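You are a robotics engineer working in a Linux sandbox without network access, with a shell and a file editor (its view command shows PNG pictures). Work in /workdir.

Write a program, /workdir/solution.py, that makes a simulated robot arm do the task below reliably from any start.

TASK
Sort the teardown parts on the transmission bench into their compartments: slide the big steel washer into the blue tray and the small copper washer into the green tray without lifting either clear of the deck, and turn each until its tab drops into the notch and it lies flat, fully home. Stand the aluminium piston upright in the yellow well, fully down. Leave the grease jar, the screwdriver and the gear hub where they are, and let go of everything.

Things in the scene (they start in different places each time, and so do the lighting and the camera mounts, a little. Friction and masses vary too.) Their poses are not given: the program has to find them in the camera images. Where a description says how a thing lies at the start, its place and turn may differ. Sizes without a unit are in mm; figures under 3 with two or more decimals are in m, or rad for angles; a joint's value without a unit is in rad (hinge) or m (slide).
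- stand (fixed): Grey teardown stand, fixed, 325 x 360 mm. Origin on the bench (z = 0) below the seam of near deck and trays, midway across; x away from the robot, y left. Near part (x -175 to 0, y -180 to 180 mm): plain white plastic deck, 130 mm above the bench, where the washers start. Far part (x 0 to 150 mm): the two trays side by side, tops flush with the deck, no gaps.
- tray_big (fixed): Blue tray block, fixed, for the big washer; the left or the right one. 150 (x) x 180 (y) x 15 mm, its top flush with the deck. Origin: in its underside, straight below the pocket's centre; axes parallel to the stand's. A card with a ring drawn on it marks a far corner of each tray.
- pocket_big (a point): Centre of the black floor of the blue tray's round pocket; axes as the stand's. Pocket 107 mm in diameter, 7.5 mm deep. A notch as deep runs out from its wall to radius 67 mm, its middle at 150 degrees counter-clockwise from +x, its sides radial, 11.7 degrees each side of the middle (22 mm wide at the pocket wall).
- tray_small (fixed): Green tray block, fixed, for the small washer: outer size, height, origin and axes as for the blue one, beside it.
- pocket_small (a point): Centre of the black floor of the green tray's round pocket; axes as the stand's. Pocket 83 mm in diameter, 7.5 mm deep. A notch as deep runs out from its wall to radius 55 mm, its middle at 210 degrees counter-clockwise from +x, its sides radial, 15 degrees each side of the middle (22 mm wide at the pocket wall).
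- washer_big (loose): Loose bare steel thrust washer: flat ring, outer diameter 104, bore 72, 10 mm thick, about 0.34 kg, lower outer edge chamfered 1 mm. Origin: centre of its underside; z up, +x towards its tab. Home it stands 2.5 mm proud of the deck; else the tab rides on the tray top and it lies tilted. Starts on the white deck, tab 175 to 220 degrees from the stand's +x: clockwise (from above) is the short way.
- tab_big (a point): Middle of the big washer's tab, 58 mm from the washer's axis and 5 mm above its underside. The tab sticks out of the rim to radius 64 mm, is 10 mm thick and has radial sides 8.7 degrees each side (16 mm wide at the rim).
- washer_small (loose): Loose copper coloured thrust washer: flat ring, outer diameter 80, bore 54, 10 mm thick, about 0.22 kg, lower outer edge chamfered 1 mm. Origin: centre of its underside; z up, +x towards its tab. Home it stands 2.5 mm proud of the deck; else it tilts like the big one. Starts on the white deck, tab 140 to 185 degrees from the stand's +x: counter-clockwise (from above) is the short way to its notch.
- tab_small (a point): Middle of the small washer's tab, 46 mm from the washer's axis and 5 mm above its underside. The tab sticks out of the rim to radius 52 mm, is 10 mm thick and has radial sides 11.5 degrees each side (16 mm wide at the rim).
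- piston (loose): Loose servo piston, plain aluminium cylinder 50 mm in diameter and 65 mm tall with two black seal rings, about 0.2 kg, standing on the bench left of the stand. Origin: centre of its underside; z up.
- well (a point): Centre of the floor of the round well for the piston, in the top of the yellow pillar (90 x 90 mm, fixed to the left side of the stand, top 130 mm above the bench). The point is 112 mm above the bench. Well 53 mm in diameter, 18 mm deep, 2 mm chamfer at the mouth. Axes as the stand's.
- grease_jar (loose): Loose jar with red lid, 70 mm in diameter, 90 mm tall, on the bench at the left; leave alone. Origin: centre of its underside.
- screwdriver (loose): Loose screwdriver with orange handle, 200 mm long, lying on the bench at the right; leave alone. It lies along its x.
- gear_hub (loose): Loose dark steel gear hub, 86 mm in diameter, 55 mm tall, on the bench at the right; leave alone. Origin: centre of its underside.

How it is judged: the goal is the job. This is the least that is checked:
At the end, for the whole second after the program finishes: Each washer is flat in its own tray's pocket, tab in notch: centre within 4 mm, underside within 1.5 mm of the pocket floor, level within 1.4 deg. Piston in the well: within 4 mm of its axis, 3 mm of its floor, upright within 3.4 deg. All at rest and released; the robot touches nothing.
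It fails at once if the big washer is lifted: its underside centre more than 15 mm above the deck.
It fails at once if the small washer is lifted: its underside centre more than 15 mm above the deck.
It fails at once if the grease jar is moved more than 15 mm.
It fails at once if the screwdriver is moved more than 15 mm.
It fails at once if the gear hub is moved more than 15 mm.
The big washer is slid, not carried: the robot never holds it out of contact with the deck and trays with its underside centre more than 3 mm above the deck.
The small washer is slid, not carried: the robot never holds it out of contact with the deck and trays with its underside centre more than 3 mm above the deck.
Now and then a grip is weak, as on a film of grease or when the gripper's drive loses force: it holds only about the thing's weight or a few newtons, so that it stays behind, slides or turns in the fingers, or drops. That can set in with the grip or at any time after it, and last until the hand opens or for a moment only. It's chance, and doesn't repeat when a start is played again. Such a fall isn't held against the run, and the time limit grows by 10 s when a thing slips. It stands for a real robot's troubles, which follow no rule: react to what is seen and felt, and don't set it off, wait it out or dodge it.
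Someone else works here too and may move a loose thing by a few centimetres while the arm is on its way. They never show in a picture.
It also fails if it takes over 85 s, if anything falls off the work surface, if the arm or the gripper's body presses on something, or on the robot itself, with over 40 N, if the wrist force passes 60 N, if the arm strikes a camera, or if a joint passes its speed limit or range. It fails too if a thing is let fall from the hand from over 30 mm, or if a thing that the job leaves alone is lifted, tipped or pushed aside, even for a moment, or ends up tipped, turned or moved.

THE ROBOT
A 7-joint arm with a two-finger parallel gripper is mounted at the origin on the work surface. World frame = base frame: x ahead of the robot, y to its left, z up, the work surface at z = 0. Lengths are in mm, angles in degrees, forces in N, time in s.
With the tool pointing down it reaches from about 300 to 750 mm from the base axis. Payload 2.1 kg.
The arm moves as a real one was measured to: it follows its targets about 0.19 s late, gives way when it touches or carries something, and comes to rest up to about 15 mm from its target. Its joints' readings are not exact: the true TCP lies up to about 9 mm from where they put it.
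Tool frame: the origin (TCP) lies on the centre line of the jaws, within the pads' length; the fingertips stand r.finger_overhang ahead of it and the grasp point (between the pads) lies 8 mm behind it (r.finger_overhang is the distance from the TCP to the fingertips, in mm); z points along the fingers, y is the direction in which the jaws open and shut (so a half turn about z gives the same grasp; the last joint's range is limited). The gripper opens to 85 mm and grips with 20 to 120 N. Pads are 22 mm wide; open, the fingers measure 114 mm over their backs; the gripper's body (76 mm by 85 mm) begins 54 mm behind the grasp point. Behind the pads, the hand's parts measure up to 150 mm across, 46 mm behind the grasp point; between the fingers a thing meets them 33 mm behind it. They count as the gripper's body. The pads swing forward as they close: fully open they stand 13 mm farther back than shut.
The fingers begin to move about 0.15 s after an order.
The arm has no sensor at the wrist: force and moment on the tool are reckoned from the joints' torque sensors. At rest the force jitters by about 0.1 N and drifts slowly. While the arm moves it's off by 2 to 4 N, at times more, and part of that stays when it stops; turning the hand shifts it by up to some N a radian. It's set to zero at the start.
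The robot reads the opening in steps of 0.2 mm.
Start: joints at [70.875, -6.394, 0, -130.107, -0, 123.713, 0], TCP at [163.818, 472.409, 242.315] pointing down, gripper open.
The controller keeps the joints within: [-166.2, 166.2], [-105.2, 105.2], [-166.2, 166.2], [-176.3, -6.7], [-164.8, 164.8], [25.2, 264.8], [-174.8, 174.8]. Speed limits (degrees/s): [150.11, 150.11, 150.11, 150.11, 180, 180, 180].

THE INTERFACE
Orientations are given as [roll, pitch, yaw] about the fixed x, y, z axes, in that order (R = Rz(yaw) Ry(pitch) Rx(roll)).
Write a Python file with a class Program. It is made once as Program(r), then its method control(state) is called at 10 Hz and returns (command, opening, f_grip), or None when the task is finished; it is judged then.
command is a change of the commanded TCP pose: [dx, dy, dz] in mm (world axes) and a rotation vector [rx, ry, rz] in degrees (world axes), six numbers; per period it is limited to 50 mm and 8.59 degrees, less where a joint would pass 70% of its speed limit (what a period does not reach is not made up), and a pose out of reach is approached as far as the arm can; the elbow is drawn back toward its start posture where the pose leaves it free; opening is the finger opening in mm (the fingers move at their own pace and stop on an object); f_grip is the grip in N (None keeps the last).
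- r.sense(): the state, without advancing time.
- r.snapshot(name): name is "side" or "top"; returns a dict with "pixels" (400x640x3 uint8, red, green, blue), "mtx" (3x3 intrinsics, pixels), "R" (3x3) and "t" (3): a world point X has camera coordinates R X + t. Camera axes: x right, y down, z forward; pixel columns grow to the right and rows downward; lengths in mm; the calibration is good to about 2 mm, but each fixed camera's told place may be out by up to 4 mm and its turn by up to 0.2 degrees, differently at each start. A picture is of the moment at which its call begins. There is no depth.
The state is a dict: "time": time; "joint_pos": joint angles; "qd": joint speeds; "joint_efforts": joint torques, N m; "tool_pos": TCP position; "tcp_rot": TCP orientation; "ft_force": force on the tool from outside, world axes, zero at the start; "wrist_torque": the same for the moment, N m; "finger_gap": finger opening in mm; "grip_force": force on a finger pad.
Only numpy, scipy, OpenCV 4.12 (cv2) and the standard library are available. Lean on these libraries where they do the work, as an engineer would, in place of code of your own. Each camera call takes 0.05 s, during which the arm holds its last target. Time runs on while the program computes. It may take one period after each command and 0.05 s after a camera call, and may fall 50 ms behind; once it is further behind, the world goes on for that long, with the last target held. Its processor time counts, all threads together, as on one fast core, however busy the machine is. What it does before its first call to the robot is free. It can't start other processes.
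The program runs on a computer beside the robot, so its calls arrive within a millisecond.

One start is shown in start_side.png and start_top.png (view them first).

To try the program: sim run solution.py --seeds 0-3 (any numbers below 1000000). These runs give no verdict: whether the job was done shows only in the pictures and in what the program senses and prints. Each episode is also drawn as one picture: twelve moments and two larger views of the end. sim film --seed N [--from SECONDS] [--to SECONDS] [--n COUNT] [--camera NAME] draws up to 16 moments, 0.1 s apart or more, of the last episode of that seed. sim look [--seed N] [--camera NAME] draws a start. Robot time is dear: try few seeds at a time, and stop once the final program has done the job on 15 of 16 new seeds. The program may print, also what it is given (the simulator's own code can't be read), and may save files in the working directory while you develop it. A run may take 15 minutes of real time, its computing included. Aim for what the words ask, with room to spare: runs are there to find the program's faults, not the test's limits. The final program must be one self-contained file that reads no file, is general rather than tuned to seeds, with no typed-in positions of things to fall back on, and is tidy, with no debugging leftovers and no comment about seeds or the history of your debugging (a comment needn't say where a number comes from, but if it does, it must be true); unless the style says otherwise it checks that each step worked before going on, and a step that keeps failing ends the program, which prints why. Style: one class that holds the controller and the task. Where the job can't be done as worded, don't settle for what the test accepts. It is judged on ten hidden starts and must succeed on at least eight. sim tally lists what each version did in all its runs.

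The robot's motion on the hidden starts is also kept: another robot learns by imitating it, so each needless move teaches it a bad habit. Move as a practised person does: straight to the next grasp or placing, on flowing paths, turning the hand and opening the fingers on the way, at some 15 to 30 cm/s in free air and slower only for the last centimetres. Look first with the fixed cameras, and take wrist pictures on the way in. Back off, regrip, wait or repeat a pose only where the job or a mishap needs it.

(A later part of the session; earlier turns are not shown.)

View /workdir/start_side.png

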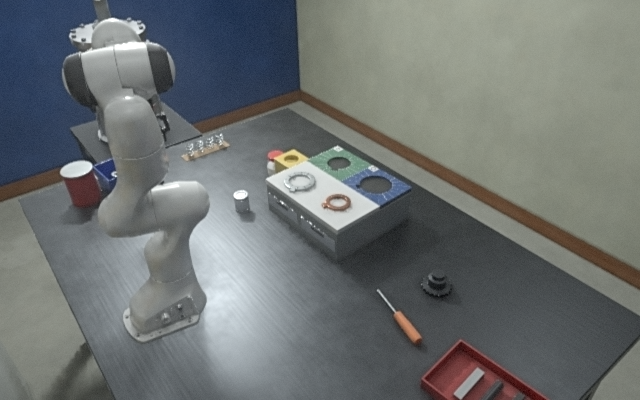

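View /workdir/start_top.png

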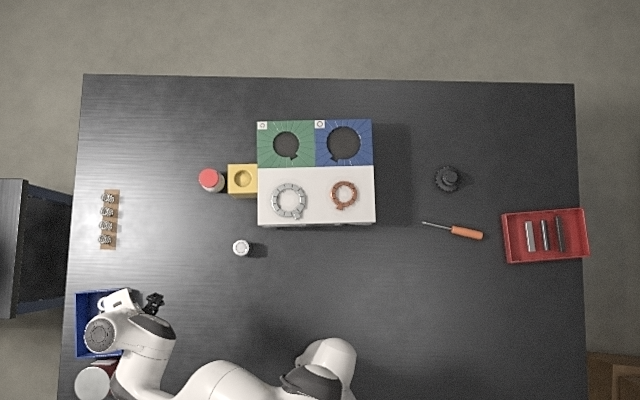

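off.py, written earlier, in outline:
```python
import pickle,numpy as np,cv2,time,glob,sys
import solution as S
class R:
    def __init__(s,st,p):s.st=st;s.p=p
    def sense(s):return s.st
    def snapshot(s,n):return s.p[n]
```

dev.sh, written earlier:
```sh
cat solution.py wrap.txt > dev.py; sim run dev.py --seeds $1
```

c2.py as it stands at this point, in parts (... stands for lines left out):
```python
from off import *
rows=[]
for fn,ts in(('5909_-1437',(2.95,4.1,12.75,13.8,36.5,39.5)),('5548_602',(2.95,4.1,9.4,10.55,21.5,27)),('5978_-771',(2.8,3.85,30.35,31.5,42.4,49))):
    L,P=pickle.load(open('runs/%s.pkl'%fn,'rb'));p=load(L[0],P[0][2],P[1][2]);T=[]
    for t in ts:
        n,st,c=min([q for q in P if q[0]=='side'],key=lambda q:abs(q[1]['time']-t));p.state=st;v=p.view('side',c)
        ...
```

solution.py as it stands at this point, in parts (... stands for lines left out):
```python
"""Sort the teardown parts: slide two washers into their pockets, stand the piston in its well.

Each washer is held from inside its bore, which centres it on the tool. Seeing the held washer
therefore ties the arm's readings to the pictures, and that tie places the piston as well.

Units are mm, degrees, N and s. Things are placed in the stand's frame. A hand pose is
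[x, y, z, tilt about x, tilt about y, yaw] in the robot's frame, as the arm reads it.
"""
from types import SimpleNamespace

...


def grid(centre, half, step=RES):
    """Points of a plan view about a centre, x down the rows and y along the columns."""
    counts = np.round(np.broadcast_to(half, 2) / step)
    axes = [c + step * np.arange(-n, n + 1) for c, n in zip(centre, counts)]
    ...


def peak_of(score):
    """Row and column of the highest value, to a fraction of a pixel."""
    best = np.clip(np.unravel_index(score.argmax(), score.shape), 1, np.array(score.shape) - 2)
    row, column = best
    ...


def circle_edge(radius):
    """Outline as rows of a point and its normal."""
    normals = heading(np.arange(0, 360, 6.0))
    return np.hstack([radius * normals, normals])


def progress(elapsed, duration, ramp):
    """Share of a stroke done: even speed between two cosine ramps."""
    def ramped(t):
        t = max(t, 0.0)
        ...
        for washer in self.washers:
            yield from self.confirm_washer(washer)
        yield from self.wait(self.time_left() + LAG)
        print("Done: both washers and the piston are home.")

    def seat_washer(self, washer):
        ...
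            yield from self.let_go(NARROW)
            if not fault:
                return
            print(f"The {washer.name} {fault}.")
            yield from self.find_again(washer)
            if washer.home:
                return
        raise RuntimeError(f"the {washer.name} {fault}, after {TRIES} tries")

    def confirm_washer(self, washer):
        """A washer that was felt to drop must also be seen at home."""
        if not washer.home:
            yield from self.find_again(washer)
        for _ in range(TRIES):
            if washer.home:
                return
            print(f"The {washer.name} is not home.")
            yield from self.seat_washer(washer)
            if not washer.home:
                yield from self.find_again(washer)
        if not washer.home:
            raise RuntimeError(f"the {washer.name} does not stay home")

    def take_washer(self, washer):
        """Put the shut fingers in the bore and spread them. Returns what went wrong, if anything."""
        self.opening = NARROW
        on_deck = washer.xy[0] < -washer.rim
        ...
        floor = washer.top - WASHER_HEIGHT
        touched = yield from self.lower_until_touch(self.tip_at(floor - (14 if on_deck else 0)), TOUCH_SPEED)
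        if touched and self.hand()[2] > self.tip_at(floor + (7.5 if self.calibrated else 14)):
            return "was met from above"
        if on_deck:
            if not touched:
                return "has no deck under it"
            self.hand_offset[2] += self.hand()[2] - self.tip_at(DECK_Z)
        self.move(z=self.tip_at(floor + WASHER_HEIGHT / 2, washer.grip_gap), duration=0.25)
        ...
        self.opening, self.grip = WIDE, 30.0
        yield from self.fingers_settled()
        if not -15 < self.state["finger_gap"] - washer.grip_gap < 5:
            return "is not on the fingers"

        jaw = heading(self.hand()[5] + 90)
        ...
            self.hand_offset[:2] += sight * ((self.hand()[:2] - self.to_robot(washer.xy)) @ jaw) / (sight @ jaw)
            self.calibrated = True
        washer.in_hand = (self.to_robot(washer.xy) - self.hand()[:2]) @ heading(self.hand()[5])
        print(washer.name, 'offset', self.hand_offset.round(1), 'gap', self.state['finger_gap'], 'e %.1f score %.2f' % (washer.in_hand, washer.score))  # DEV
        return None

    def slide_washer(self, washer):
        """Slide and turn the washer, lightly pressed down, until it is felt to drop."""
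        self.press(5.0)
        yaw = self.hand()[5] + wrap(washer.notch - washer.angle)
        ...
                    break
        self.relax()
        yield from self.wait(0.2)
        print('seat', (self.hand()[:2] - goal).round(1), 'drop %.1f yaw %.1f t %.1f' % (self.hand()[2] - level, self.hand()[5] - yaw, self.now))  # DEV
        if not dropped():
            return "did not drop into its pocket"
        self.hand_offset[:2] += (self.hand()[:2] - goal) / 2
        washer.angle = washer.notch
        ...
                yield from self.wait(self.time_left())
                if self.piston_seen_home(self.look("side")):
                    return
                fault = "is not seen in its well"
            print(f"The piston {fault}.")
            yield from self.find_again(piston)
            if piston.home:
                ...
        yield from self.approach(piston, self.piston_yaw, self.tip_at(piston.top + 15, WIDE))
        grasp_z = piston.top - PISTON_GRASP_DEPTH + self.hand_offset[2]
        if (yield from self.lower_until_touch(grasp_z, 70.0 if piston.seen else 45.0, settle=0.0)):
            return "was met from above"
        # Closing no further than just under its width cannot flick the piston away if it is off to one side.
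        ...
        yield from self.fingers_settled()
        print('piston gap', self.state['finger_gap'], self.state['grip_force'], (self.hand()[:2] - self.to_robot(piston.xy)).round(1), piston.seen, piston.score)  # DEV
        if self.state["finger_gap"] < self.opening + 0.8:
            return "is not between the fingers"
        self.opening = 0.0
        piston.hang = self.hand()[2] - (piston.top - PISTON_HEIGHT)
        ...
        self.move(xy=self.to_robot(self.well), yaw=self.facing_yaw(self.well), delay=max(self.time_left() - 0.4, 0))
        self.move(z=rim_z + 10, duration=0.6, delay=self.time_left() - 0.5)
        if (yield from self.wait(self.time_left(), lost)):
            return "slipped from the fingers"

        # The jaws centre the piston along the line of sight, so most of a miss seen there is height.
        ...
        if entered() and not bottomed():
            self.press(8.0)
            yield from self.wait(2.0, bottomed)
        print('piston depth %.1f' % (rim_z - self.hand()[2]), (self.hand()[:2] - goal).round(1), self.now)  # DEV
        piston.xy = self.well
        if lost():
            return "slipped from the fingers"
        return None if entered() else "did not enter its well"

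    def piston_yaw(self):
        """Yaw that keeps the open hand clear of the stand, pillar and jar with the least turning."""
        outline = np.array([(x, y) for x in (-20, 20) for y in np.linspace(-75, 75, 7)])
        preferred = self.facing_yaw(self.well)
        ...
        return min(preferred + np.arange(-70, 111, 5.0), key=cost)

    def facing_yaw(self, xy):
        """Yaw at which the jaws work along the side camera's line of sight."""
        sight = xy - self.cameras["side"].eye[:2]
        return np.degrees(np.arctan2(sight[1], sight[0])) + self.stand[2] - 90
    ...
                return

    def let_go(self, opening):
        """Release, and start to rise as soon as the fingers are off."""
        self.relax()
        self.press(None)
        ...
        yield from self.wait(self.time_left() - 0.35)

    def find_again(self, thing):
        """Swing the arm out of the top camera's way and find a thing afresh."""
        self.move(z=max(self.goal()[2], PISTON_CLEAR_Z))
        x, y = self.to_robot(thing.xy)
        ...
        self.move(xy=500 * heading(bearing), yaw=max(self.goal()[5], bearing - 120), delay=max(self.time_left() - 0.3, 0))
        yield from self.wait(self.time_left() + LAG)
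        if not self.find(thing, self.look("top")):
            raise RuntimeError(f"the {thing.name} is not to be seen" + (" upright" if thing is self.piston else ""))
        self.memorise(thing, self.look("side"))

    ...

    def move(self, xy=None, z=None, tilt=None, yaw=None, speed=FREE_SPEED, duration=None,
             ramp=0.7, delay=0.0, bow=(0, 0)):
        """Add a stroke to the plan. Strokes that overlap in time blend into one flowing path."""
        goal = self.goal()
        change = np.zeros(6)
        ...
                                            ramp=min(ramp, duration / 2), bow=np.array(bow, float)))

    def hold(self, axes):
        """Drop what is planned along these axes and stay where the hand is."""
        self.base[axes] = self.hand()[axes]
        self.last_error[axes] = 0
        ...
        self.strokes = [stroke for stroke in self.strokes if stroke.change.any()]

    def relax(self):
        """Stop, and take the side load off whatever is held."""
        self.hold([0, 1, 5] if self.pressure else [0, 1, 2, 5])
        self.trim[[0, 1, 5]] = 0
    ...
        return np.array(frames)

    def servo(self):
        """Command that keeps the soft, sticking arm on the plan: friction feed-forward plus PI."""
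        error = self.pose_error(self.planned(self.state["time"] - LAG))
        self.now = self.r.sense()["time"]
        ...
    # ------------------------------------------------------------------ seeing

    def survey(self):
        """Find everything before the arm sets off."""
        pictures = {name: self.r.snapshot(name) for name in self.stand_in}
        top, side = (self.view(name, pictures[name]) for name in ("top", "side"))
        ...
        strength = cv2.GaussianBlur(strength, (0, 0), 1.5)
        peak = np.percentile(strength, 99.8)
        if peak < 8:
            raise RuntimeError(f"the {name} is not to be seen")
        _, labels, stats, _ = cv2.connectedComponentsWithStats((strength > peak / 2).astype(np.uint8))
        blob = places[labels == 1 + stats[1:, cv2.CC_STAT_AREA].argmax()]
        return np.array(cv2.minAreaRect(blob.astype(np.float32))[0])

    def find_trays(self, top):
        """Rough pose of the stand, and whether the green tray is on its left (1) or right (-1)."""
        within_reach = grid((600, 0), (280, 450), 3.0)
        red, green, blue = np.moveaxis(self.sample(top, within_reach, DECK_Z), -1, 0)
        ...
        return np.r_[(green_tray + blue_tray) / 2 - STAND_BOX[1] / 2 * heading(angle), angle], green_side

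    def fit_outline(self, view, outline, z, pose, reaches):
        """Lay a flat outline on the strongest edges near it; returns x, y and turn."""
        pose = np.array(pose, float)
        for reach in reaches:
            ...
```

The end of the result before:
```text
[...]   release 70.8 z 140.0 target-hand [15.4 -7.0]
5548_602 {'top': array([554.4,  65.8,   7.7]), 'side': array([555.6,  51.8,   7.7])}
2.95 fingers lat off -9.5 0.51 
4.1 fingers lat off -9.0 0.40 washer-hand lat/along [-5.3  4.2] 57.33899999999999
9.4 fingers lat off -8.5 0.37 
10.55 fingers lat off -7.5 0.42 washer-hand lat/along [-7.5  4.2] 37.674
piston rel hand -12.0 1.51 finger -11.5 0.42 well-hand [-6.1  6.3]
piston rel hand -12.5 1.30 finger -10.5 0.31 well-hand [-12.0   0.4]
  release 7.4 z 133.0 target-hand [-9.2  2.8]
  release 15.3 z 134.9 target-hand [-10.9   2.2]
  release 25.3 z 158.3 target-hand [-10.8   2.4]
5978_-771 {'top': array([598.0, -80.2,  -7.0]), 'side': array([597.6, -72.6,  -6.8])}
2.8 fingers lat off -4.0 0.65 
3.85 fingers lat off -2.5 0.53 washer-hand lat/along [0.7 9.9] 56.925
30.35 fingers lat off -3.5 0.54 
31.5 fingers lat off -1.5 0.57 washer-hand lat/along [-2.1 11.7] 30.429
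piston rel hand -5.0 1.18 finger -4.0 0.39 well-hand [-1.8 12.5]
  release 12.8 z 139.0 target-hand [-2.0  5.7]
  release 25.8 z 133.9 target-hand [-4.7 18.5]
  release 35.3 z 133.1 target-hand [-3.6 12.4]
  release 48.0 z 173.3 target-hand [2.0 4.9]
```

```bash
cd /workdir; cat > solution.py <<'E'
"""Sort the teardown parts: slide two washers into their pockets, stand the piston in its well.

A washer is held from inside its bore, turned while it slides, and felt to drop. What the side
camera sees of the fingers and the held parts corrects the arm's readings as the job goes on.

Units are mm, degrees, N and s. Things are placed in the stand's frame. A hand pose is
[x, y, z, yaw] in the robot's frame, with the tool pointing down.
"""
from types import SimpleNamespace

import cv2
import numpy as np
from scipy.ndimage import gaussian_filter1d
from scipy.spatial.transform import Rotation

# The parts
DECK_Z = 130.0
STAND_BOX = (-175.0, 150.0, -180.0, 180.0)
PILLAR_HALF = 45.0
POCKET_DEPTH = 7.5
WASHER_HEIGHT = 10.0
TAB_LENGTH = 12.0
GROOVES = 12                # oil grooves on a washer's face; the tab lies midway between two
PISTON_RADIUS = 25.0
PISTON_HEIGHT = 65.0
WELL_RADIUS = 26.5
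WELL_DEPTH = 18.0
JAR_RADIUS = 35.0
JAR_HEIGHT = 90.0

# The arm: modified Denavit-Hartenberg rows (a, d, alpha); stiffness and dry friction in SI units
LINKS = [(0, 333, 0), (0, 0, -90), (0, 316, 90), (82.5, 0, 90), (-82.5, 384, -90), (0, 0, 90), (88, 0, 90)]
JOINT_STIFFNESS = np.diag([64.0, 48, 80, 40, 56, 40, 16])
TOOL_STIFFNESS = np.diag([650.0, 650, 650, 30, 30, 30])
JOINT_FRICTION = np.array([0.7, 1.08, 1.0, 1.08, 1.3, 1.0, 0.3])
TO_SI = np.array([1e-3] * 3 + [np.pi / 180] * 3)
PERIOD = 0.1
LAG = 0.2                   # the hand runs this far behind the planned pose
WIDE, NARROW = 85.0, 4.0    # finger openings
PAD_BITE = 5.0              # depth of the pads in a bore; deeper, the thicker finger links bear

# The motion
FREE_SPEED = 260.0
SLIDE_SPEED = 150.0
TOUCH_SPEED = 35.0
TURN_SPEED = 55.0
CLEAR_Z = 180.0             # TCP height that clears everything on the stand
PISTON_CLEAR_Z = 220.0      # and the piston in its well too
PISTON_GRASP_DEPTH = 21.0   # TCP below the piston's top
TRIES = 3

RES = 1.5                   # mm per pixel of a plan view
ACROSS = np.arange(-55, 55.1, 0.5)      # columns of an elevation view


def turn(angle):
    c, s = np.cos(np.radians(angle)), np.sin(np.radians(angle))
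    return np.array([[c, -s], [s, c]])


def heading(angle):
    return np.stack([np.cos(np.radians(angle)), np.sin(np.radians(angle))], -1)


def bearing(vector):
    return np.degrees(np.arctan2(vector[1], vector[0]))


def wrap(angle, period=360.0):
    return (angle + period / 2) % period - period / 2


def at_height(xy, z):
    xy = np.asarray(xy, float)
    return np.concatenate([xy, np.full(xy.shape[:-1] + (1,), z)], -1)


def grid(centre, half, step=RES):
    """Points of a plan view about a centre, x down the rows and y along the columns."""
    counts = np.round(np.broadcast_to(half, 2) / step)
    axes = [c + step * np.arange(-n, n + 1) for c, n in zip(centre, counts)]
    return np.stack(np.meshgrid(*axes, indexing="ij"), -1)


def peak_of(score):
    """Row and column of the highest value, to a fraction of a pixel."""
    best = np.clip(np.unravel_index(score.argmax(), score.shape), 1, np.array(score.shape) - 2)
    row, column = best
    before, at, after = np.array([score[row - 1:row + 2, column], score[row, column - 1:column + 2]]).T
    return best + np.clip((after - before) / np.maximum(4 * at - 2 * before - 2 * after, 1e-9), -1, 1)


def box_distance(xy, box):
    low, high = np.array(box[::2]), np.array(box[1::2])
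    return np.linalg.norm(xy - np.clip(xy, low, high), axis=-1)


def straight_edge(start, end):
    """Outline as rows of a point and its normal."""
    start, end = np.array(start, float), np.array(end, float)
    length = np.linalg.norm(end - start)
    along = (end - start) / length
    points = start + np.arange(6, length - 5, 4.0)[:, None] * along
    return np.hstack([points, np.tile([along[1], -along[0]], (len(points), 1))])


def progress(elapsed, duration, ramp):
    """Share of a stroke done: even speed between two cosine ramps."""
    def ramped(t):
        t = max(t, 0.0)
        return (t - ramp / np.pi * np.sin(np.pi * t / ramp)) / 2 if t < ramp else t - ramp / 2
    return (ramped(elapsed) - ramped(elapsed - duration + ramp)) / (duration - ramp)


def pointing_down(yaw):
    return Rotation.from_euler("xyz", [180, 0, yaw], degrees=True)


class Program:
    def __init__(self, r):
        self.r = r
        self.bias = np.zeros(10)        # errors of the seven joint readings and of the pictures' x, y, z
        self.doubt = np.diag([0.35] * 7 + [3.0, 3.0, 1.0]) ** 2
        self.calibrated = False
        self.read(r.sense())

        self.base = self.hand.copy()    # the plan is this pose plus all strokes
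        self.strokes = []
        self.sent = (self.hand[:3].copy(), self.rotation)
        self.trim = np.zeros(6)
        self.pressure = None            # force to press down with, in place of holding a height
        self.free_force = 0.0           # vertical force reading with nothing touched
        self.opening, self.grip = WIDE, 30.0
        self.clear_z = CLEAR_Z

        self.stand_in = {"top": np.zeros(3), "side": np.zeros(3)}   # x, y, turn as each camera has it
        self.stand = np.zeros(3)
        self.washers = [
            SimpleNamespace(name="big washer", bore=36.0, rim=52.0, notch=150.0, grip_gap=57.5, copper=False),
            SimpleNamespace(name="small washer", bore=27.0, rim=40.0, notch=210.0, grip_gap=38.0, copper=True)]
        self.piston = SimpleNamespace(name="piston", rim=PISTON_RADIUS)
        self.steps = self.task()

    def control(self, state):
        self.read(state)
        try:
            next(self.steps)
        except StopIteration:
            return None
        except RuntimeError as reason:
            print(f"Stopped: {reason}.")
            return None
        return self.servo(), self.opening, self.grip

    # ------------------------------------------------------------------ the task
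    # Steps are generators that yield once a period. Those that can fail return what went wrong.

    def task(self):
        self.survey()
        for washer in self.washers:
            yield from self.seat_washer(washer)
        yield from self.place_piston()
        for washer in self.washers:
            yield from self.confirm_washer(washer)
        print("Done: both washers and the piston are home.")

    def seat_washer(self, washer):
        for _ in range(TRIES):
            fault = (yield from self.take_washer(washer)) or (yield from self.slide_washer(washer))
            yield from self.let_go(NARROW)
            if not fault:
                return
            print(f"The {washer.name} {fault}.")
            yield from self.find_again(washer)
            if washer.home:
                return
        raise RuntimeError(f"the {washer.name} {fault}, after {TRIES} tries")

    def confirm_washer(self, washer):
        """A washer that was felt to drop must also be seen at home."""
        for tries_left in range(TRIES, -1, -1):
            if not washer.home:
                yield from self.find_again(washer)
            if washer.home:
                return
            if tries_left:
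                print(f"The {washer.name} is not home.")
                yield from self.seat_washer(washer)
        raise RuntimeError(f"the {washer.name} does not stay home")

    def take_washer(self, washer):
        """Put the shut fingers in the bore and spread them."""
        self.opening = NARROW
        side = yield from self.approach(washer, lambda: self.facing_yaw(washer.xy), self.tip_at(washer.top + 14))
        on_deck = washer.xy[0] < -washer.rim
        if on_deck:
            self.sight_fingers(side)
        self.move(xy=self.to_robot(washer.xy), duration=0.5)

        grip_z = self.tip_at(washer.top - PAD_BITE + 0.5, washer.grip_gap)
        gauge = on_deck and not self.calibrated
        touched = yield from self.lower_until_touch(self.tip_at(DECK_Z - 14) if gauge else grip_z, TOUCH_SPEED)
        if touched and self.hand[2] > self.tip_at(washer.top - (0 if gauge else 3)):
            return "was met from above"
        if gauge:
            if not touched:
                return "has no deck under it"
            self.correct((0, 0, 1), self.hand[2] - self.tip_at(DECK_Z), 0.4)
            self.move(z=grip_z, duration=0.3)
        self.opening, self.grip = WIDE, 30.0
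        if on_deck:
            self.sight_fingers(self.look("side"))
        yield from self.fingers_settled()
        if not -17 < self.gap - washer.grip_gap < 5:
            return "is not on the fingers"

        # The jaws centre the washer along their line only; across it, friction leaves it where it was.
        jaw = heading(self.hand[3] + 90)
        if on_deck and self.follow(washer, self.look("side"), 25.0):
            centred = self.gap > washer.grip_gap - 3
            self.correct((*jaw, 0), (self.hand[:2] - self.to_robot(washer.xy)) @ jaw, 1.0 if centred else 2.0)
            self.calibrated = True
        washer.in_hand = (self.to_robot(washer.xy) - self.hand[:2]) @ heading(self.hand[3])
        print(washer.name, 'offset', (self.sensitivity @ self.bias).round(1), 'gap %.1f' % self.gap, 'e %.1f score %.2f' % (washer.in_hand, washer.score))  # DEV
        return None

    def slide_washer(self, washer):
        """Slide and turn the washer, lightly pressed down, until it is felt to drop."""
        self.press(5.0)
        yaw = self.hand[3] + wrap(washer.notch - washer.angle)
        goal = self.to_robot(washer.pocket) - washer.in_hand * heading(yaw)
        way = goal - self.hand[:2]
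        self.move(xy=goal + 1.5 * heading(bearing(way)), yaw=yaw, speed=SLIDE_SPEED, ramp=0.8,
                  bow=turn(self.stand[2]) @ self.detour(washer))
        washer.xy = washer.pocket

        def depth():
            bite = min(PAD_BITE + max(washer.grip_gap - self.gap, 0) / 2, WASHER_HEIGHT)
            return self.tip_at(level - bite, self.gap) - self.hand[2]
        level = DECK_Z + WASHER_HEIGHT
        if np.linalg.norm(way) > 30:
            yield from self.wait(self.time_left() - 0.5)
            print('level %.1f' % -depth())  # DEV
            level -= depth()

        def dropped():
            return depth() > POCKET_DEPTH - 1.5
        yield from self.wait(self.time_left() + LAG + 0.2, dropped)
        if not (yield from self.sink(dropped)):
            print('search', (self.hand[:2] - goal).round(1), '%.1f' % depth(), self.now)  # DEV
            yield from self.feel_around(dropped, twist=0.8)
        self.relax()
        yield from self.wait(0.2)
        print('seat', (self.hand[:2] - goal).round(1), 'drop %.1f yaw %.1f t %.1f' % (depth(), self.hand[3] - yaw, self.now))  # DEV
        if not dropped():
            return "did not drop into its pocket"
        for axis in range(2):
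            self.correct(np.eye(3)[axis], self.hand[axis] - goal[axis], 1.5)
        washer.angle = washer.notch
        return None

    def detour(self, washer):
        """Sideways bow of the slide that keeps the washer off the other one and the other pocket."""
        other = next(w for w in self.washers if w is not washer)
        share = np.linspace(0, 1, 30)[:, None]
        way = washer.pocket - washer.xy
        across = heading(bearing(way) + 90)
        tab = washer.rim * heading(washer.angle + share[:, 0] * wrap(washer.notch - washer.angle))
        other_tab = other.xy + other.rim * heading(other.angle)

        def cost(bow):
            path = washer.xy + share * way + 4 * share * (1 - share) * bow * across
            room = min(np.linalg.norm(mine - its, axis=1).min() - my_radius - its_radius
                       for mine, my_radius in ((path, washer.rim), (path + tab, TAB_LENGTH))
                       for its, its_radius in ((other.xy, other.rim), (other_tab, TAB_LENGTH)))
            room = min(room, np.linalg.norm(path - other.pocket, axis=1).min() - other.rim - 15)
            return abs(bow) + 10 * max(12 - room, 0)
        return min(np.arange(-60, 61, 3.0), key=cost) * across

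    def place_piston(self):
        for _ in range(TRIES):
            fault = (yield from self.take_piston()) or (yield from self.insert_piston())
            self.clear_z = PISTON_CLEAR_Z
            yield from self.let_go(WIDE)
            if not fault:
                yield from self.wait(self.time_left() + LAG)
                if self.piston_stands_home(self.look("side")):
                    return
                fault = "is not seen in its well"
            print(f"The piston {fault}.")
            yield from self.find_again(self.piston)
            if self.piston.home:
                return
        raise RuntimeError(f"the piston {fault}, after {TRIES} tries")

    def take_piston(self):
        piston = self.piston
        self.opening = WIDE
        yield from self.approach(piston, self.piston_yaw, self.tip_at(piston.top + 15, WIDE))
        if (yield from self.lower_until_touch(piston.top - PISTON_GRASP_DEPTH, 70.0 if piston.seen else 45.0)):
            return "was met from above"
        # Closing to just under its width cannot flick the piston away if it stands off to one side.
        self.opening, self.grip = 2 * PISTON_RADIUS - 4, 60.0
        top = self.look("top")
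        for washer in self.washers:
            if not washer.home and self.in_sight(washer):
                self.find_washer(washer, top)
                print(washer.name, 'seen', (washer.xy - washer.pocket).round(1), '%.1f' % (washer.angle - washer.notch), washer.home, '%.1f' % washer.score)  # DEV
        yield from self.fingers_settled()
        print('piston gap %.1f %.0f' % (self.gap, self.state['grip_force']), (self.hand[:2] - self.to_robot(piston.xy)).round(1), piston.seen, '%.2f' % piston.score)  # DEV
        if self.gap < self.opening + 0.8:
            return "is not between the fingers"
        self.opening = 0.0
        piston.hang = self.hand[2] - (piston.top - PISTON_HEIGHT)
        return None

    def insert_piston(self):
        def lost():
            return self.gap < 2 * PISTON_RADIUS - 8

        def below(depth):
            return lambda: self.hand[2] < rim_z - depth
        rim_z = DECK_Z + self.piston.hang
        goal = self.to_robot(self.well)
        self.move(z=rim_z + 22, ramp=0.5)
        self.move(xy=goal, yaw=self.facing_yaw(self.well), delay=max(self.time_left() - 0.4, 0))
        self.move(z=rim_z + 10, duration=0.6, delay=self.time_left() - 0.5)
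        if (yield from self.wait(self.time_left(), lost)):
            return "slipped from the fingers"

        aside = self.sight_piston(self.look("side"), self.to_stand(self.hand[:2]), self.hand[2] - self.piston.hang)
        print('held %.1f' % aside)  # DEV
        goal = goal - aside * heading(self.facing_yaw(self.well))
        self.move(xy=goal, duration=0.4)
        yield from self.wait(min(abs(aside) / 20, 0.4))

        entered, bottomed = below(5.0), below(WELL_DEPTH - 1.5)
        yield from self.lower_until_touch(rim_z - WELL_DEPTH - 6, TOUCH_SPEED)
        self.press(5.0)
        if not (yield from self.sink(entered)):
            print('search', (self.hand[:2] - goal).round(1), '%.1f' % (rim_z - self.hand[2]), self.now)  # DEV
            yield from self.feel_around(entered)
        self.relax()
        if entered() and not bottomed():
            self.press(8.0)
            yield from self.wait(2.0, bottomed)
        print('piston depth %.1f' % (rim_z - self.hand[2]), (self.hand[:2] - goal).round(1), self.now)  # DEV
        self.piston.xy = self.well
        if lost():
            return "slipped from the fingers"
        return None if entered() else "did not enter its well"

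    def piston_yaw(self):
        """Yaw that keeps the open hand clear of the stand, pillar and jar with the least turning."""
        outline = np.array([(x, y) for x in (-20, 20) for y in np.linspace(-75, 75, 7)])
        preferred = self.facing_yaw(self.well)
        if self.piston.top > DECK_Z:
            # It leans in the well's mouth: jaws that close along the lean set it upright.
            return preferred + wrap(bearing(self.piston.xy - self.well) + self.stand[2] + 90 - preferred, 180)

        def cost(yaw):
            points = self.piston.xy + outline @ turn(yaw - self.stand[2]).T
            room = min(box_distance(points, STAND_BOX).min(), box_distance(points, self.pillar).min(),
                       np.linalg.norm(points - self.jar, axis=1).min() - JAR_RADIUS)
            return abs(yaw - preferred) + 10 * max(30 - room, 0)
        return min(preferred + np.arange(-70, 111, 5.0), key=cost)

    def facing_yaw(self, xy):
        """Yaw at which the jaws work along the side camera's line of sight."""
        return bearing(xy - self.cameras["side"].eye[:2]) + self.stand[2] - 90

    def approach(self, thing, yaw, z):
        """Fly to just above a thing, watching whether it stays put. Returns the last view of it."""
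        self.move(xy=self.to_robot(thing.xy), yaw=yaw())
        if self.goal()[2] > self.clear_z + 5:
            self.move(z=self.clear_z, duration=max(self.time_left() - 0.3, 0.6))
        self.move(z=z, delay=max(self.time_left() - 0.55, 0.3))
        while True:
            yield from self.wait(self.time_left() - 0.1 if self.time_left() < 0.8 else 0.5)
            before = thing.xy
            view = self.look("top" if self.in_sight(thing) else "side")
            thing.seen = self.find(thing, view) if view.name == "top" else self.follow(thing, view, 60.0)
            if np.linalg.norm(thing.xy - before) > 4:
                print('MOVED', thing.name, (thing.xy - before).round(1), self.now, thing.score)  # DEV
                self.move(xy=self.to_robot(thing.xy), yaw=yaw(), ramp=0.5)
            else:
                thing.xy = before
            if self.time_left() < 0.2:
                return view

    def let_go(self, opening):
        """Release, and start to rise as soon as the fingers are off."""
        self.relax()
        self.press(None)
        self.opening = opening
        yield from self.wait(0.2)
        self.move(z=max(self.clear_z, self.hand[2] + 45), ramp=0.5)
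        yield from self.wait(self.time_left() - 0.35)

    def find_again(self, thing):
        """Swing the arm out of the top camera's way and find a thing afresh."""
        self.move(z=max(self.goal()[2], PISTON_CLEAR_Z))
        swing = min(bearing(self.to_robot(thing.xy)) + 26, 70.0)
        self.move(xy=500 * heading(swing), yaw=max(self.goal()[3], swing - 120), delay=max(self.time_left() - 0.3, 0))
        yield from self.wait(self.time_left() + LAG)
        if not self.find(thing, self.look("top")):
            raise RuntimeError(f"the {thing.name} is not to be seen" + (" upright" if thing is self.piston else ""))
        side = self.look("side")
        self.memorise(thing, side)
        if thing is self.piston:
            thing.home = thing.home and self.piston_stands_home(side)

    # ------------------------------------------------------------------ moving and feeling

    def read(self, state):
        """Take in the state: the arm's frames and Jacobian, and the corrected pose of the hand."""
        self.state, self.now, self.gap = state, state["time"], state["finger_gap"]
        self.rotation = Rotation.from_euler("xyz", state["tcp_rot"], degrees=True)
        frame, frames = np.eye(4), []
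        for (a, d, alpha), angle in zip(LINKS, state["joint_pos"]):
            twist, spin = np.eye(4), np.eye(4)
            twist[1:3, 1:3], twist[0, 3] = turn(alpha), a
            spin[:2, :2], spin[2, 3] = turn(angle), d
            frame = frame @ twist @ spin
            frames.append(frame)
        self.frames = np.array(frames)
        axes, levers = self.frames[:, :3, 2], state["tool_pos"] - self.frames[:, :3, 3]
        self.jacobian = np.hstack([np.cross(axes, levers / 1000), axes]).T
        self.sensitivity = np.hstack([np.radians(np.cross(axes, levers)).T, np.eye(3)])
        self.hand = np.r_[state["tool_pos"] - self.sensitivity @ self.bias, state["tcp_rot"][2]]

    def correct(self, direction, excess, spread):
        """Kalman update: the hand is reckoned too far along a direction by so much, give or take."""
        row = np.asarray(direction) @ self.sensitivity
        gain = self.doubt @ row / (row @ self.doubt @ row + spread ** 2)
        self.bias += gain * excess
        self.doubt -= np.outer(gain, row @ self.doubt)
        shift = self.sensitivity @ gain * excess
        self.hand[:3] -= shift
        self.base[:3] -= shift

    def to_robot(self, xy):
        return turn(self.stand[2]) @ xy + self.stand[:2]

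    def to_stand(self, xy):
        return (xy - self.stand[:2]) @ turn(self.stand[2])

    def tip_at(self, z, gap=NARROW):
        """TCP height that puts the fingertips at a height; they stand farther back when open."""
        return z + self.r.finger_overhang - 13.0 * (gap / WIDE) ** 2

    def planned(self, time):
        pose = self.base.copy()
        for stroke in self.strokes:
            share = progress(time - stroke.start, stroke.duration, stroke.ramp)
            pose += share * stroke.change
            pose[:2] += 4 * share * (1 - share) * stroke.bow
        return pose

    def goal(self):
        return self.base + sum(stroke.change for stroke in self.strokes)

    def time_left(self):
        return max([stroke.start + stroke.duration - self.now for stroke in self.strokes] + [0.0])

    def move(self, xy=None, z=None, yaw=None, speed=FREE_SPEED, duration=None, ramp=0.7, delay=0.0, bow=(0, 0)):
        """Add a stroke to the plan. Strokes that overlap in time blend into one flowing path."""
        goal = self.goal()
        change = np.zeros(4)
        for part, value in ((slice(0, 2), xy), (2, z), (3, yaw)):
            if value is not None:
                change[part] = value - goal[part]
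        if duration is None:
            cruise = max(np.linalg.norm(change[:3]) / speed, abs(change[3]) / TURN_SPEED)
            duration = cruise + ramp if cruise > ramp else max(2 * np.sqrt(cruise * ramp), 0.3)
        self.strokes.append(SimpleNamespace(start=self.now + delay, duration=duration, change=change,
                                            ramp=min(ramp, duration / 2), bow=np.array(bow, float)))

    def hold(self, axes):
        """Drop what is planned along these axes and stay where the hand is."""
        self.base[axes] = self.hand[axes]
        for stroke in self.strokes:
            stroke.change[axes] = 0
        self.strokes = [stroke for stroke in self.strokes if stroke.change.any()]

    def relax(self):
        """Stop, and take the side load off whatever is held."""
        self.hold([0, 1, 3])
        self.trim[[0, 1, 5]] = 0

    def press(self, force):
        """Press down with a force from now on, or with None hold the present height."""
        self.hold([2])
        self.pressure = force
        self.base[2] -= force / 2 if force else 0

    def load(self):
        return self.state["ft_force"][2] - self.free_force

    def wait(self, duration, until=lambda: False):
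        end = self.now + duration
        while self.now < end - 0.03 and not until():
            yield
        return until()

    def sink(self, done):
        """Let the pressing hand go down for as long as it does."""
        height = np.inf
        while self.hand[2] < height - 0.6 and not done():
            height = self.hand[2]
            yield from self.wait(0.3, done)
        return done()

    def feel_around(self, found, twist=0.0):
        """Circle ever wider about wherever the held part yields to, twisting it to and fro."""
        centre, yaw = self.hand[:2].copy(), self.goal()[3]
        first = self.facing_yaw(self.to_stand(centre)) + 90
        for step in range(14):
            centre += 0.4 * (self.hand[:2] - centre)
            self.move(xy=centre + (4.5 + 0.4 * step) * heading(first + 90.0 * step), duration=0.7,
                      yaw=yaw + twist * (step + 2) * np.cos(step * np.pi / 3))
            height = self.hand[2]
            yield from self.wait(0.4, lambda: self.hand[2] < height - 1.5)
            if self.hand[2] < height - 1.5:
                self.relax()
                yield from self.sink(found)
            if found():
                return

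    def lower_until_touch(self, z, speed):
        self.free_force = self.state["ft_force"][2]
        self.move(z=z, speed=speed, ramp=0.3)
        end = self.now + self.time_left()
        while self.now < end:
            if self.load() > 4.5:
                self.hold([2])
                return True
            if abs(self.load()) < 2:
                self.free_force += 0.3 * self.load()
            yield
        return False

    def fingers_settled(self):
        yield from self.wait(0.35)
        gap = np.inf
        while abs(gap - self.gap) > 0.5:
            gap = self.gap
            yield

    def servo(self):
        """Command that keeps the soft, sticking arm on the plan: friction feed-forward plus PI."""
        due = self.planned(self.state["time"] - LAG)
        error = np.r_[due[:3] - self.hand[:3], (pointing_down(due[3]) * self.rotation.inv()).as_rotvec(degrees=True)]
        self.now = self.r.sense()["time"]
        rate = (self.planned(self.now + PERIOD / 2) - self.planned(self.now - PERIOD / 2)) / PERIOD
        velocity = np.r_[rate[:3], 0, 0, rate[3]] + 2.5 * error
        if self.pressure:
            self.base[2] -= np.clip(0.2 * (self.pressure - self.load()), -1.5, 2.0)
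            self.base[2] = max(self.base[2], self.hand[2] - 14)
            velocity[2] = error[2] = 0

        joint_speeds = np.linalg.pinv(self.jacobian) @ (velocity * TO_SI)
        stiffness = JOINT_STIFFNESS + self.jacobian.T @ TOOL_STIFFNESS @ self.jacobian
        friction = self.jacobian @ np.linalg.solve(stiffness, JOINT_FRICTION * np.tanh(joint_speeds / 0.02)) / TO_SI
        if self.pressure:
            friction[:2] += 3.5 * velocity[:2] / np.hypot(np.linalg.norm(velocity[:2]), 6.0)
        limit = np.array([10, 10, 8, 2, 2, 2])
        self.trim = np.clip(self.trim + (0.15 if self.pressure else 0.08) * error, -limit, limit)
        offset = friction + 0.25 * error + self.trim
        self.last_error = error  # DEV

        target = self.planned(self.now + PERIOD)
        position = target[:3] + offset[:3] + self.sensitivity @ self.bias
        rotation = Rotation.from_rotvec(offset[3:], degrees=True) * pointing_down(target[3])
        shift = position - self.sent[0]
        twist = (rotation * self.sent[1].inv()).as_rotvec(degrees=True)
        shift *= 48 / max(np.linalg.norm(shift), 48)
        twist *= 8.4 / max(np.linalg.norm(twist), 8.4)
        self.sent = (self.sent[0] + shift, Rotation.from_rotvec(twist, degrees=True) * self.sent[1])
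        return np.r_[shift, twist]

    # ------------------------------------------------------------------ pictures

    def look(self, name):
        return self.view(name, self.r.snapshot(name))

    def view(self, name, picture):
        """A picture with its projection from the stand's frame."""
        frame = np.eye(4)
        frame[:2, :2], frame[:2, 3] = turn(self.stand_in[name][2]), self.stand_in[name][:2]
        matrix = picture["mtx"] @ np.c_[picture["R"], picture["t"]] @ frame
        return SimpleNamespace(name=name, pixels=picture["pixels"].astype(np.float32), matrix=matrix,
                               focus=picture["mtx"][0, 0], eye=-np.linalg.solve(matrix[:, :3], matrix[:, 3]))

    @staticmethod
    def project(view, points):
        image = points @ view.matrix[:, :3].T + view.matrix[:, 3]
        return (image[..., :2] / image[..., 2:]).astype(np.float32)

    def sample(self, view, xy, z):
        return cv2.remap(view.pixels, self.project(view, at_height(xy, z)), None, cv2.INTER_CUBIC)

    def elevation(self, side, xy, heights):
        """The side picture laid on an upright plane through a place, square to the line of sight."""
        line = xy + ACROSS[:, None] * heading(self.facing_yaw(xy) - self.stand[2])
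        points = np.array([at_height(line, z) for z in heights])
        return np.maximum(cv2.remap(side.pixels, self.project(side, points), None, cv2.INTER_CUBIC), 0)

    def visible(self, view, xy, z):
        """Which of these places neither the arm, as it now stands, nor the stand hides."""
        joints, wrist, tcp = self.frames[:, :3, 3], self.frames[4, :3], self.hand[:3]
        _, jaw, ahead = self.rotation.as_matrix().T
        flange = joints[6] + 107 * ahead
        capsules = [(joints[1], joints[2], 95), (joints[2], joints[3], 100), (joints[3], joints[4], 72),
                    (wrist @ (0, 70, -150, 1), wrist @ (0, 80, 0, 1), 60), (joints[4], joints[6], 75),
                    (joints[6] - 30 * ahead, flange - 20 * ahead, 75), (flange, tcp - 95 * ahead, 52)]
        for outward in (-jaw, jaw):
            pad = tcp + (self.gap / 2 + 5) * outward
            capsules += [(pad - 2 * ahead, pad - 45 * ahead, 19),
                         (pad - 40 * ahead + 12 * outward, tcp - 75 * ahead + 48 * outward, 25)]
        clear = np.ones(view.pixels.shape[:2], np.uint8)
        for start, end, radius in capsules:
            ends = np.array([start, end])
            ends[:, :2] = self.to_stand(ends[:, :2])
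            width = 2 * radius * view.focus / (ends @ view.matrix[2, :3] + view.matrix[2, 3]).min()
            cv2.line(clear, *np.round(self.project(view, ends)).astype(int).tolist(), 0, round(width))
        if z < DECK_Z:
            for box in (STAND_BOX, self.pillar):
                corners = np.array([(x, y, h) for x in box[:2] for y in box[2:] for h in (0, DECK_Z)])
                cv2.fillConvexPoly(clear, cv2.convexHull(np.round(self.project(view, corners)).astype(np.int32)), 0)
        return cv2.remap(clear, self.project(view, at_height(xy, z)), None, cv2.INTER_NEAREST) > 0

    def in_sight(self, thing):
        """Whether the top camera has a clear view of a thing."""
        return self.visible(self.cameras["top"], grid(thing.xy, thing.rim, 8), thing.top).mean() > 0.95

    # ------------------------------------------------------------------ finding things from above

    def survey(self):
        """Find everything before the arm sets off."""
        pictures = {name: self.r.snapshot(name) for name in self.stand_in}
        top, side = (self.view(name, pictures[name]) for name in ("top", "side"))
        rough, green_side = self.find_trays(top)
        near, far, right, left = STAND_BOX
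        outline = np.vstack([straight_edge(*ends) for ends in (
            ((0, right), (0, left)), ((far, left), (near, left)), ((near, left), (near, right)),
            ((near, right), (far, right)), ((far, right), (far, left)))])
        self.stand_in["top"] = self.fit_outline(top, outline, DECK_Z, rough, (12, 6, 4))
        self.stand_in["side"] = self.fit_outline(side, outline, DECK_Z, self.stand_in["top"], (18, 8, 5, 4))
        self.stand = 0.6 * self.stand_in["top"] + 0.4 * self.stand_in["side"]
        self.cameras = {name: self.view(name, picture) for name, picture in pictures.items()}
        top = self.cameras["top"]

        beside = grid((0, left + PILLAR_HALF), (170, PILLAR_HALF - 10))
        red, green, blue = np.moveaxis(self.sample(top, beside, DECK_Z), -1, 0)
        pillar = self.blob_centre(beside, np.minimum(red, green) - blue, "yellow pillar")
        self.well = self.fit_circle(top, WELL_RADIUS, DECK_Z, pillar, (12, 6, 3))
        self.pillar = (self.well[0] - PILLAR_HALF, self.well[0] + PILLAR_HALF, left, left + 2 * PILLAR_HALF)
        for washer, sign in zip(self.washers, (-green_side, green_side)):
            washer.pocket = self.fit_circle(top, washer.rim + 1.5, DECK_Z, (far / 2, sign * left / 2), (8, 3))
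        self.find_jar(top)
        for thing in self.washers + [self.piston]:
            if not self.find(thing, top):
                raise RuntimeError(f"the {thing.name} is not to be seen")
            self.memorise(thing, self.cameras["side"])

    @staticmethod
    def blob_centre(places, strength, name):
        strength = cv2.GaussianBlur(strength, (0, 0), 1.5)
        peak = np.percentile(strength, 99.8)
        if peak < 8:
            raise RuntimeError(f"the {name} is not to be seen")
        _, labels, stats, _ = cv2.connectedComponentsWithStats((strength > peak / 2).astype(np.uint8))
        blob = places[labels == 1 + stats[1:, cv2.CC_STAT_AREA].argmax()]
        return np.array(cv2.minAreaRect(blob.astype(np.float32))[0])

    def find_trays(self, top):
        """Rough pose of the stand, and whether the green tray is on its left (1) or right (-1)."""
        within_reach = grid((600, 0), (280, 450), 3.0)
        red, green, blue = np.moveaxis(self.sample(top, within_reach, DECK_Z), -1, 0)
        green_tray = self.blob_centre(within_reach, green - np.maximum(red, blue), "green tray")
        blue_tray = self.blob_centre(within_reach, blue - np.maximum(red, green), "blue tray")
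        green_side = np.sign(green_tray[1] - blue_tray[1])
        angle = bearing((green_tray - blue_tray) * green_side) - 90
        return np.r_[(green_tray + blue_tray) / 2 - STAND_BOX[1] / 2 * heading(angle), angle], green_side

    def fit_outline(self, view, outline, z, pose, reaches):
        """Lay a flat outline on the strongest edges near it; returns x, y and turn."""
        pose = np.array(pose, float)
        for reach in reaches:
            points, normals = outline[:, :2] @ turn(pose[2]).T, outline[:, 2:] @ turn(pose[2]).T
            steps = np.arange(-reach - 1.5, reach + 1.6, 0.5)
            profiles = self.sample(view, pose[:2] + points[:, None] + steps[:, None] * normals[:, None], z)
            contrast = np.linalg.norm(profiles[:, 6:] - profiles[:, :-6], axis=2)
            found = steps[3:-3][cv2.GaussianBlur(contrast, (7, 1), 1.5).argmax(1)]
            leverage = np.radians(points[:, 0] * normals[:, 1] - points[:, 1] * normals[:, 0])
            terms = np.column_stack([normals, leverage, np.ones(len(points))])
            weights = np.ones(len(points))
            for _ in range(8):
                change = np.linalg.lstsq(terms * weights[:, None], found * weights, rcond=1e-6)[0]
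                weights = 1 / np.hypot(1, found - terms @ change)
            pose += change[:3]
        return pose

    def fit_circle(self, view, radius, z, centre, reaches):
        normals = heading(np.arange(0, 360, 6.0))
        return self.fit_outline(view, np.hstack([radius * normals, normals]), z, (*centre, 0), reaches)[:2]

    def find(self, thing, top):
        return self.find_piston(top) if thing is self.piston else self.find_washer(thing, top)

    def find_jar(self, top):
        bench = grid((-50, 430), (300, 250), 3.0)
        red, green, blue = np.moveaxis(self.sample(top, bench, JAR_HEIGHT), -1, 0)
        self.jar = self.blob_centre(bench, red - 2 * green + np.minimum(green, blue), "grease jar")

    def find_piston(self, top):
        """Look for the piston's bright round top on the bench left of the stand, then at the well."""
        piston = self.piston
        home_top = DECK_Z - WELL_DEPTH + PISTON_HEIGHT
        directions = heading(np.arange(0, 360, 15.0))
        for places, z in ((grid((-60, 390), (290, 230), 2.0), PISTON_HEIGHT), (grid(self.well, 64, 2.0), home_top)):
            blue = cv2.GaussianBlur(self.sample(top, places, z)[..., 2], (0, 0), 1)
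            score = np.zeros_like(blue)
            for direction in directions:
                inside, outside = (np.roll(blue, np.round(-radius * direction / 2).astype(int), (0, 1))
                                   for radius in (PISTON_RADIUS - 4, PISTON_RADIUS + 4))
                score += np.clip((inside - outside) / 30, -1, 1) / len(directions)
            score *= self.visible(top, places, z) & (np.linalg.norm(places - self.jar, axis=2) > 50)
            piston.score = score.max()  # DEV
            if score.max() > (0.75 if z < DECK_Z else 0.55):
                best = places[np.unravel_index(score.argmax(), score.shape)]
                piston.xy = self.fit_circle(top, PISTON_RADIUS, z, best, (5, 3))
                piston.home = z > DECK_Z and np.linalg.norm(piston.xy - self.well) < 4
                piston.top = z + 0.75 * WELL_DEPTH if z > DECK_Z else z
                return True
        return False

    def find_washer(self, washer, top):
        """Find a washer by its ring of grooves, which gives its turn up to a twelfth, then its tab."""
        face = DECK_Z + WASHER_HEIGHT
        near, far, _, left = STAND_BOX
        places = grid(((near + far) / 2, 0), ((far - near) / 2 + 15, left + 15))
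        image = self.sample(top, places, face)
        red, green, blue = np.moveaxis(cv2.GaussianBlur(image, (0, 0), 1), -1, 0)
        copper, painted = red - green > 20, np.maximum(green, blue) - red > 14
        metal = (copper if washer.copper else ~copper & ~painted) & self.visible(top, places, face)
        brush = cv2.getStructuringElement(cv2.MORPH_ELLIPSE, (7, 7))
        grooves = np.minimum(cv2.morphologyEx(image.mean(2), cv2.MORPH_BLACKHAT, brush), 40)

        offsets = grid((0, 0), washer.rim)
        middle, half_width = (washer.rim + washer.bore) / 2, (washer.rim - washer.bore) / 2
        band = np.clip(half_width - 1.5 - abs(np.linalg.norm(offsets, axis=2) - middle), 0, 2)
        band /= band.sum()
        phase = GROOVES * np.arctan2(offsets[..., 1], offsets[..., 0])
        real, imaginary, cover = (
            cv2.filter2D(picture.astype(np.float32), -1, band * weight, borderType=cv2.BORDER_CONSTANT)
            for picture, weight in ((grooves, np.cos(phase)), (grooves, np.sin(phase)), (metal, 1)))
        score = np.hypot(real, imaginary) * cover ** 2
        score *= box_distance(places, np.array(STAND_BOX) + washer.bore * np.array([1, -1, 1, -1])) == 0
        best = np.unravel_index(score.argmax(), score.shape)
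        washer.score = score.max()  # DEV
        washer.wave = score[np.linalg.norm(places - places[best], axis=2) > 8].max()  # DEV
        if score[best] < 2:
            return False
        washer.xy, washer.top = places[0, 0] + RES * peak_of(score), face

        angles = (bearing((real[best], imaginary[best])) + 180 + 360 * np.arange(GROOVES)) / GROOVES
        tab = grid((washer.rim + 7, 0), (4, 6)).reshape(-1, 2)
        tabs = self.sample(top, washer.xy + np.array([tab @ turn(angle).T for angle in angles]), face)
        colour = np.median(self.sample(top, washer.xy + middle * heading(angles)[None], face), (0, 1))
        unlike_beside = np.minimum(*(np.linalg.norm(tabs - np.roll(tabs, step, 0), axis=2).mean(1) for step in (1, -1)))
        unlike_washer = np.linalg.norm(tabs.mean(1) - colour, axis=1)
        washer.tabs = unlike_beside - 0.5 * unlike_washer  # DEV
        washer.angle = angles[(unlike_beside - 0.5 * unlike_washer).argmax()]

        if np.linalg.norm(washer.xy - washer.pocket) < 12:
            washer.top = face - POCKET_DEPTH / 2
            washer.xy = washer.xy + (washer.xy - top.eye[:2]) * (face - washer.top) / (top.eye[2] - face)
        washer.home = np.linalg.norm(washer.xy - washer.pocket) < 3.5 and abs(wrap(washer.angle - washer.notch)) < 5
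        return True

    # ------------------------------------------------------------------ watching from the side

    def patch(self, side, thing, half):
        places = grid(thing.xy, half)
        grey = cv2.GaussianBlur(self.sample(side, places, thing.top).mean(2), (0, 0), 1) - 128
        return grey, self.visible(side, places, thing.top).astype(np.float32)

    def memorise(self, thing, side):
        grey, mask = self.patch(side, thing, thing.rim + 8)
        thing.looks = grey, mask * (np.linalg.norm(grid((0, 0), thing.rim + 8), axis=2) < thing.rim + 9)

    def follow(self, thing, side, reach):
        """Find a thing again by how it looked before, correlating only what nothing hides."""
        model, model_mask = thing.looks
        image, mask = self.patch(side, thing, RES * (len(model) // 2) + reach)

        def total(of_image, of_model):
            return cv2.matchTemplate(mask * of_image, model_mask * of_model, cv2.TM_CCORR)
        count = np.maximum(total(1, 1), 1)
        image_mean, model_mean = total(image, 1) / count, total(1, model) / count
        covariance = total(image, model) / count - image_mean * model_mean
        image_variance = total(image ** 2, 1) / count - image_mean ** 2
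        model_variance = total(1, model ** 2) / count - model_mean ** 2
        score = covariance / np.sqrt(np.maximum(image_variance, 9) * np.maximum(model_variance, 9))
        score *= count > 0.35 * np.pi * (len(model) / 2) ** 2
        thing.score = score.max()  # DEV
        if score.max() < 0.7:
            return False
        thing.xy = thing.xy + RES * (peak_of(score) - len(score) // 2)
        return True

    def sight_fingers(self, side):
        """Correct the hand's place across the line of sight from the black stripe of the shut fingers."""
        xy = self.to_stand(self.hand[:2])
        image = self.elevation(side, xy, self.hand[2] - self.tip_at(0) + np.arange(4, 22, 2.0))
        stripe = 81 * gaussian_filter1d(np.log(image.max(2) + 20).mean(0), 9, order=2) * (abs(ACROSS) < 25)
        print('fingers %.1f %.2f' % (ACROSS[stripe.argmax()], stripe.max()), self.now)  # DEV
        if stripe.max() > 0.2:
            self.correct((*heading(self.facing_yaw(xy)), 0), -ACROSS[stripe.argmax()], 1.0)

    def edge_strength(self, image, axis):
        """Colour contrast along an axis of an image, saturated so that highlights do not rule."""
        slope = np.linalg.norm(np.gradient(cv2.GaussianBlur(image, (0, 0), 2), axis=axis), axis=2) / image.mean()
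        return slope / (slope + 0.02)

    def sight_piston(self, side, xy, foot_z):
        """How far the piston's flanks stand from a place, across the line of sight."""
        flanks = self.edge_strength(self.elevation(side, xy, foot_z + np.arange(0, PISTON_HEIGHT - 4, 1.0)), 1).mean(0)
        width = np.count_nonzero(abs(ACROSS) < PISTON_RADIUS) + 1
        centres = ACROSS[width // 2:-width // 2]
        return centres[(gaussian_filter1d(flanks[width:] + flanks[:-width], 2) * (abs(centres) < 20)).argmax()]

    def piston_stands_home(self, side):
        """Whether the piston is seen over the well, with its top at the height of one fully down."""
        floor = DECK_Z - WELL_DEPTH
        aside = self.sight_piston(side, self.well, floor + 8)
        heights = np.arange(-35, 55, 0.5)
        rims = self.edge_strength(self.elevation(side, self.well, floor + PISTON_HEIGHT + heights), 0)
        columns = np.flatnonzero(abs(abs(ACROSS - aside) - 14) < 7)
        steepness = (side.eye[2] - floor - PISTON_HEIGHT) / np.linalg.norm(side.eye[:2] - self.well)
        bulge = np.round(2 * steepness * np.sqrt(PISTON_RADIUS ** 2 - (ACROSS[columns] - aside) ** 2)).astype(int)
        rows = np.flatnonzero(abs(heights - 8) < 20)[:, None]
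        score = (rims[rows + bulge, columns] + rims[rows - bulge, columns]).mean(1)
        proud = heights[rows[score.argmax(), 0]]
        print('home? aside %.1f proud %.1f score %.2f' % (aside, proud, score.max()))  # DEV
        return abs(aside) < 5 and abs(proud) < 6
E
sed -i "s/, off=s.hand_offset.copy()//; s/st\['tool_pos'\]\[2\]-s.base/s.hand[2]-s.base/; s/load=s.load(),/load=s.load(), hand=s.hand.copy(),/; s/err=s.last_error.copy()/err=getattr(s,'last_error',0)/" wrap.txt
cat > t1.py <<'E'
from off import *
for fn,tp in(('5909_-1437',39.5),('5548_602',27)):
    L,P=pickle.load(open('runs/%s.pkl'%fn,'rb'));p=load(L[0],P[0][2],P[1][2])
    n,st,c=min([q for q in P if q[0]=='side'],key=lambda q:abs(q[1]['time']-tp));p.read(st);p.piston_stands_home(p.view('side',c))
    n,st,c=[q for q in P if q[0]=='top'][-1];p.read(st);print(p.find_piston(p.view('top',c)),p.piston.xy-p.well,p.piston.score)
E
python3 t1.py; bash dev.sh 0-2
```

```text
home? aside -1.0 proud -1.5 score 1.52
True [-1.9  0.5] 0.97500175
home? aside -0.5 proud -4.5 score 1.29
False [ 56.4 119.3] -0.0
seed 0: ran (26.9 s)
  peaks (forces smoothed over 0.04 s; joint_speed as a share of its limit): {'wrist_N': 13.2, 'joint_speed': 0.46}
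  printed:
    fingers -3.5 0.74 2.95
    fingers -0.5 0.66 4.1
    big washer offset [ 0.3 -5.6 -0.6] gap 57.5 e 0.5 score 0.93
    level 1.6
    seat [ 1.1 -3.7] drop 8.7 yaw -0.2 t 7.7
    fingers 0.5 0.81 9.9
    fingers 1.0 0.57 10.85
    small washer offset [-2.7 -6.9 -0.6] gap 37.1 e 2.2 score 0.92
    level 1.1
    seat [1.3 1.7] drop 8.2 yaw 0.2 t 14.2
    big washer seen [ 0.3 -0.6] 0.5 True 4.2
    small washer seen [-0.2  0.9] -1.6 True 3.9
    piston gap 48.6 62 [ 0.8 -0.4] True 0.99
    held -2.0
    search [-0.3  0.7] 0.5 22.65
    piston depth 17.9 [1.3 1.9] 24.35
    home? aside -1.0 proud -1.5 score 1.56
    Done: both washers and the piston are home.
    runs/5909_-1437.pkl
seed 1: ran (24.9 s)
  peaks (forces smoothed over 0.04 s; joint_speed as a share of its limit): {'wrist_N': 19.09, 'joint_speed': 0.44}
  printed:
    fingers -9.5 0.50 2.95
    fingers 1.5 0.43 4.0
    big washer offset [ 3.6 -9.1 -0.6] gap 57.3 e 0.6 score 0.91
    level 1.7
    seat [2.7 0.4] drop 8.5 yaw 0.1 t 7.1
    fingers -1.0 0.43 9.1
    fingers 3.5 0.27 10.05
    small washer offset [ 5.6 -7.6 -0.7] gap 38.3 e 1.3 score 0.91
    level 1.4
    seat [2.7 0.6] drop 8.2 yaw -0.0 t 12.8
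    big washer seen [0.2 1.3] 0.6 True 4.4
    small washer seen [-0.4 -1. ] -3.8 True 3.5
    piston gap 48.6 62 [ 0.8 -1.4] False 0.00
    held -3.0
    search [-1.9  0.9] 0.7 20.55
    piston depth 18.3 [-0.9  1.6] 22.35
    home? aside -1.0 proud 3.5 score 1.41
    Done: both washers and the piston are home.
    runs/5548_602.pkl
seed 2: ran (26.11 s, 0.06 s of it while the program computed)
  peaks (forces smoothed over 0.04 s; joint_speed as a share of its limit): {'wrist_N': 12.96, 'joint_speed': 0.35}; upsets: ['piston was moved 19 mm at 16.2 s']
  printed:
    fingers -2.0 0.75 2.8583
    fingers 2.0 0.46 4.0083
    big washer offset [-4.3 -7.6 -0.7] gap 57.3 e -1.0 score 0.87
    level 1.4
    seat [-0.  -4.1] drop 8.3 yaw -0.3 t 7.5
    fingers -3.0 0.73 9.7583
    fingers -0.5 0.53 10.7083
    small washer offset [-6.  -9.2 -0.6] gap 36.8 e 2.6 score 0.91
    level 1.0
    seat [1.4 0.5] drop 8.4 yaw 0.1 t 14.0
    MOVED piston [18.1 -6.4] 16.6583 0.9612478
    big washer seen [-0.5 -1.3] -0.4 True 4.4
    small washer seen [0.3 0.6] -1.4 True 4.8
    piston gap 48.6 62 [ 0.5 -0.8] True 0.91
    held -2.0
    search [-1.1  0.2] 4.7 22.3583
    piston depth 16.8 [-1.5  0.1] 23.5583
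    home? aside -1.5 proud -1.5 score 1.65
    Done: both washers and the piston are home.
    runs/5978_-771.pkl
seed 0 drawn, picture: /workdir/pics/film_19_0.png
seed 1 drawn, picture: /workdir/pics/film_19_1.png
seed 2 drawn, picture: /workdir/pics/film_19_2.png
3 run
```

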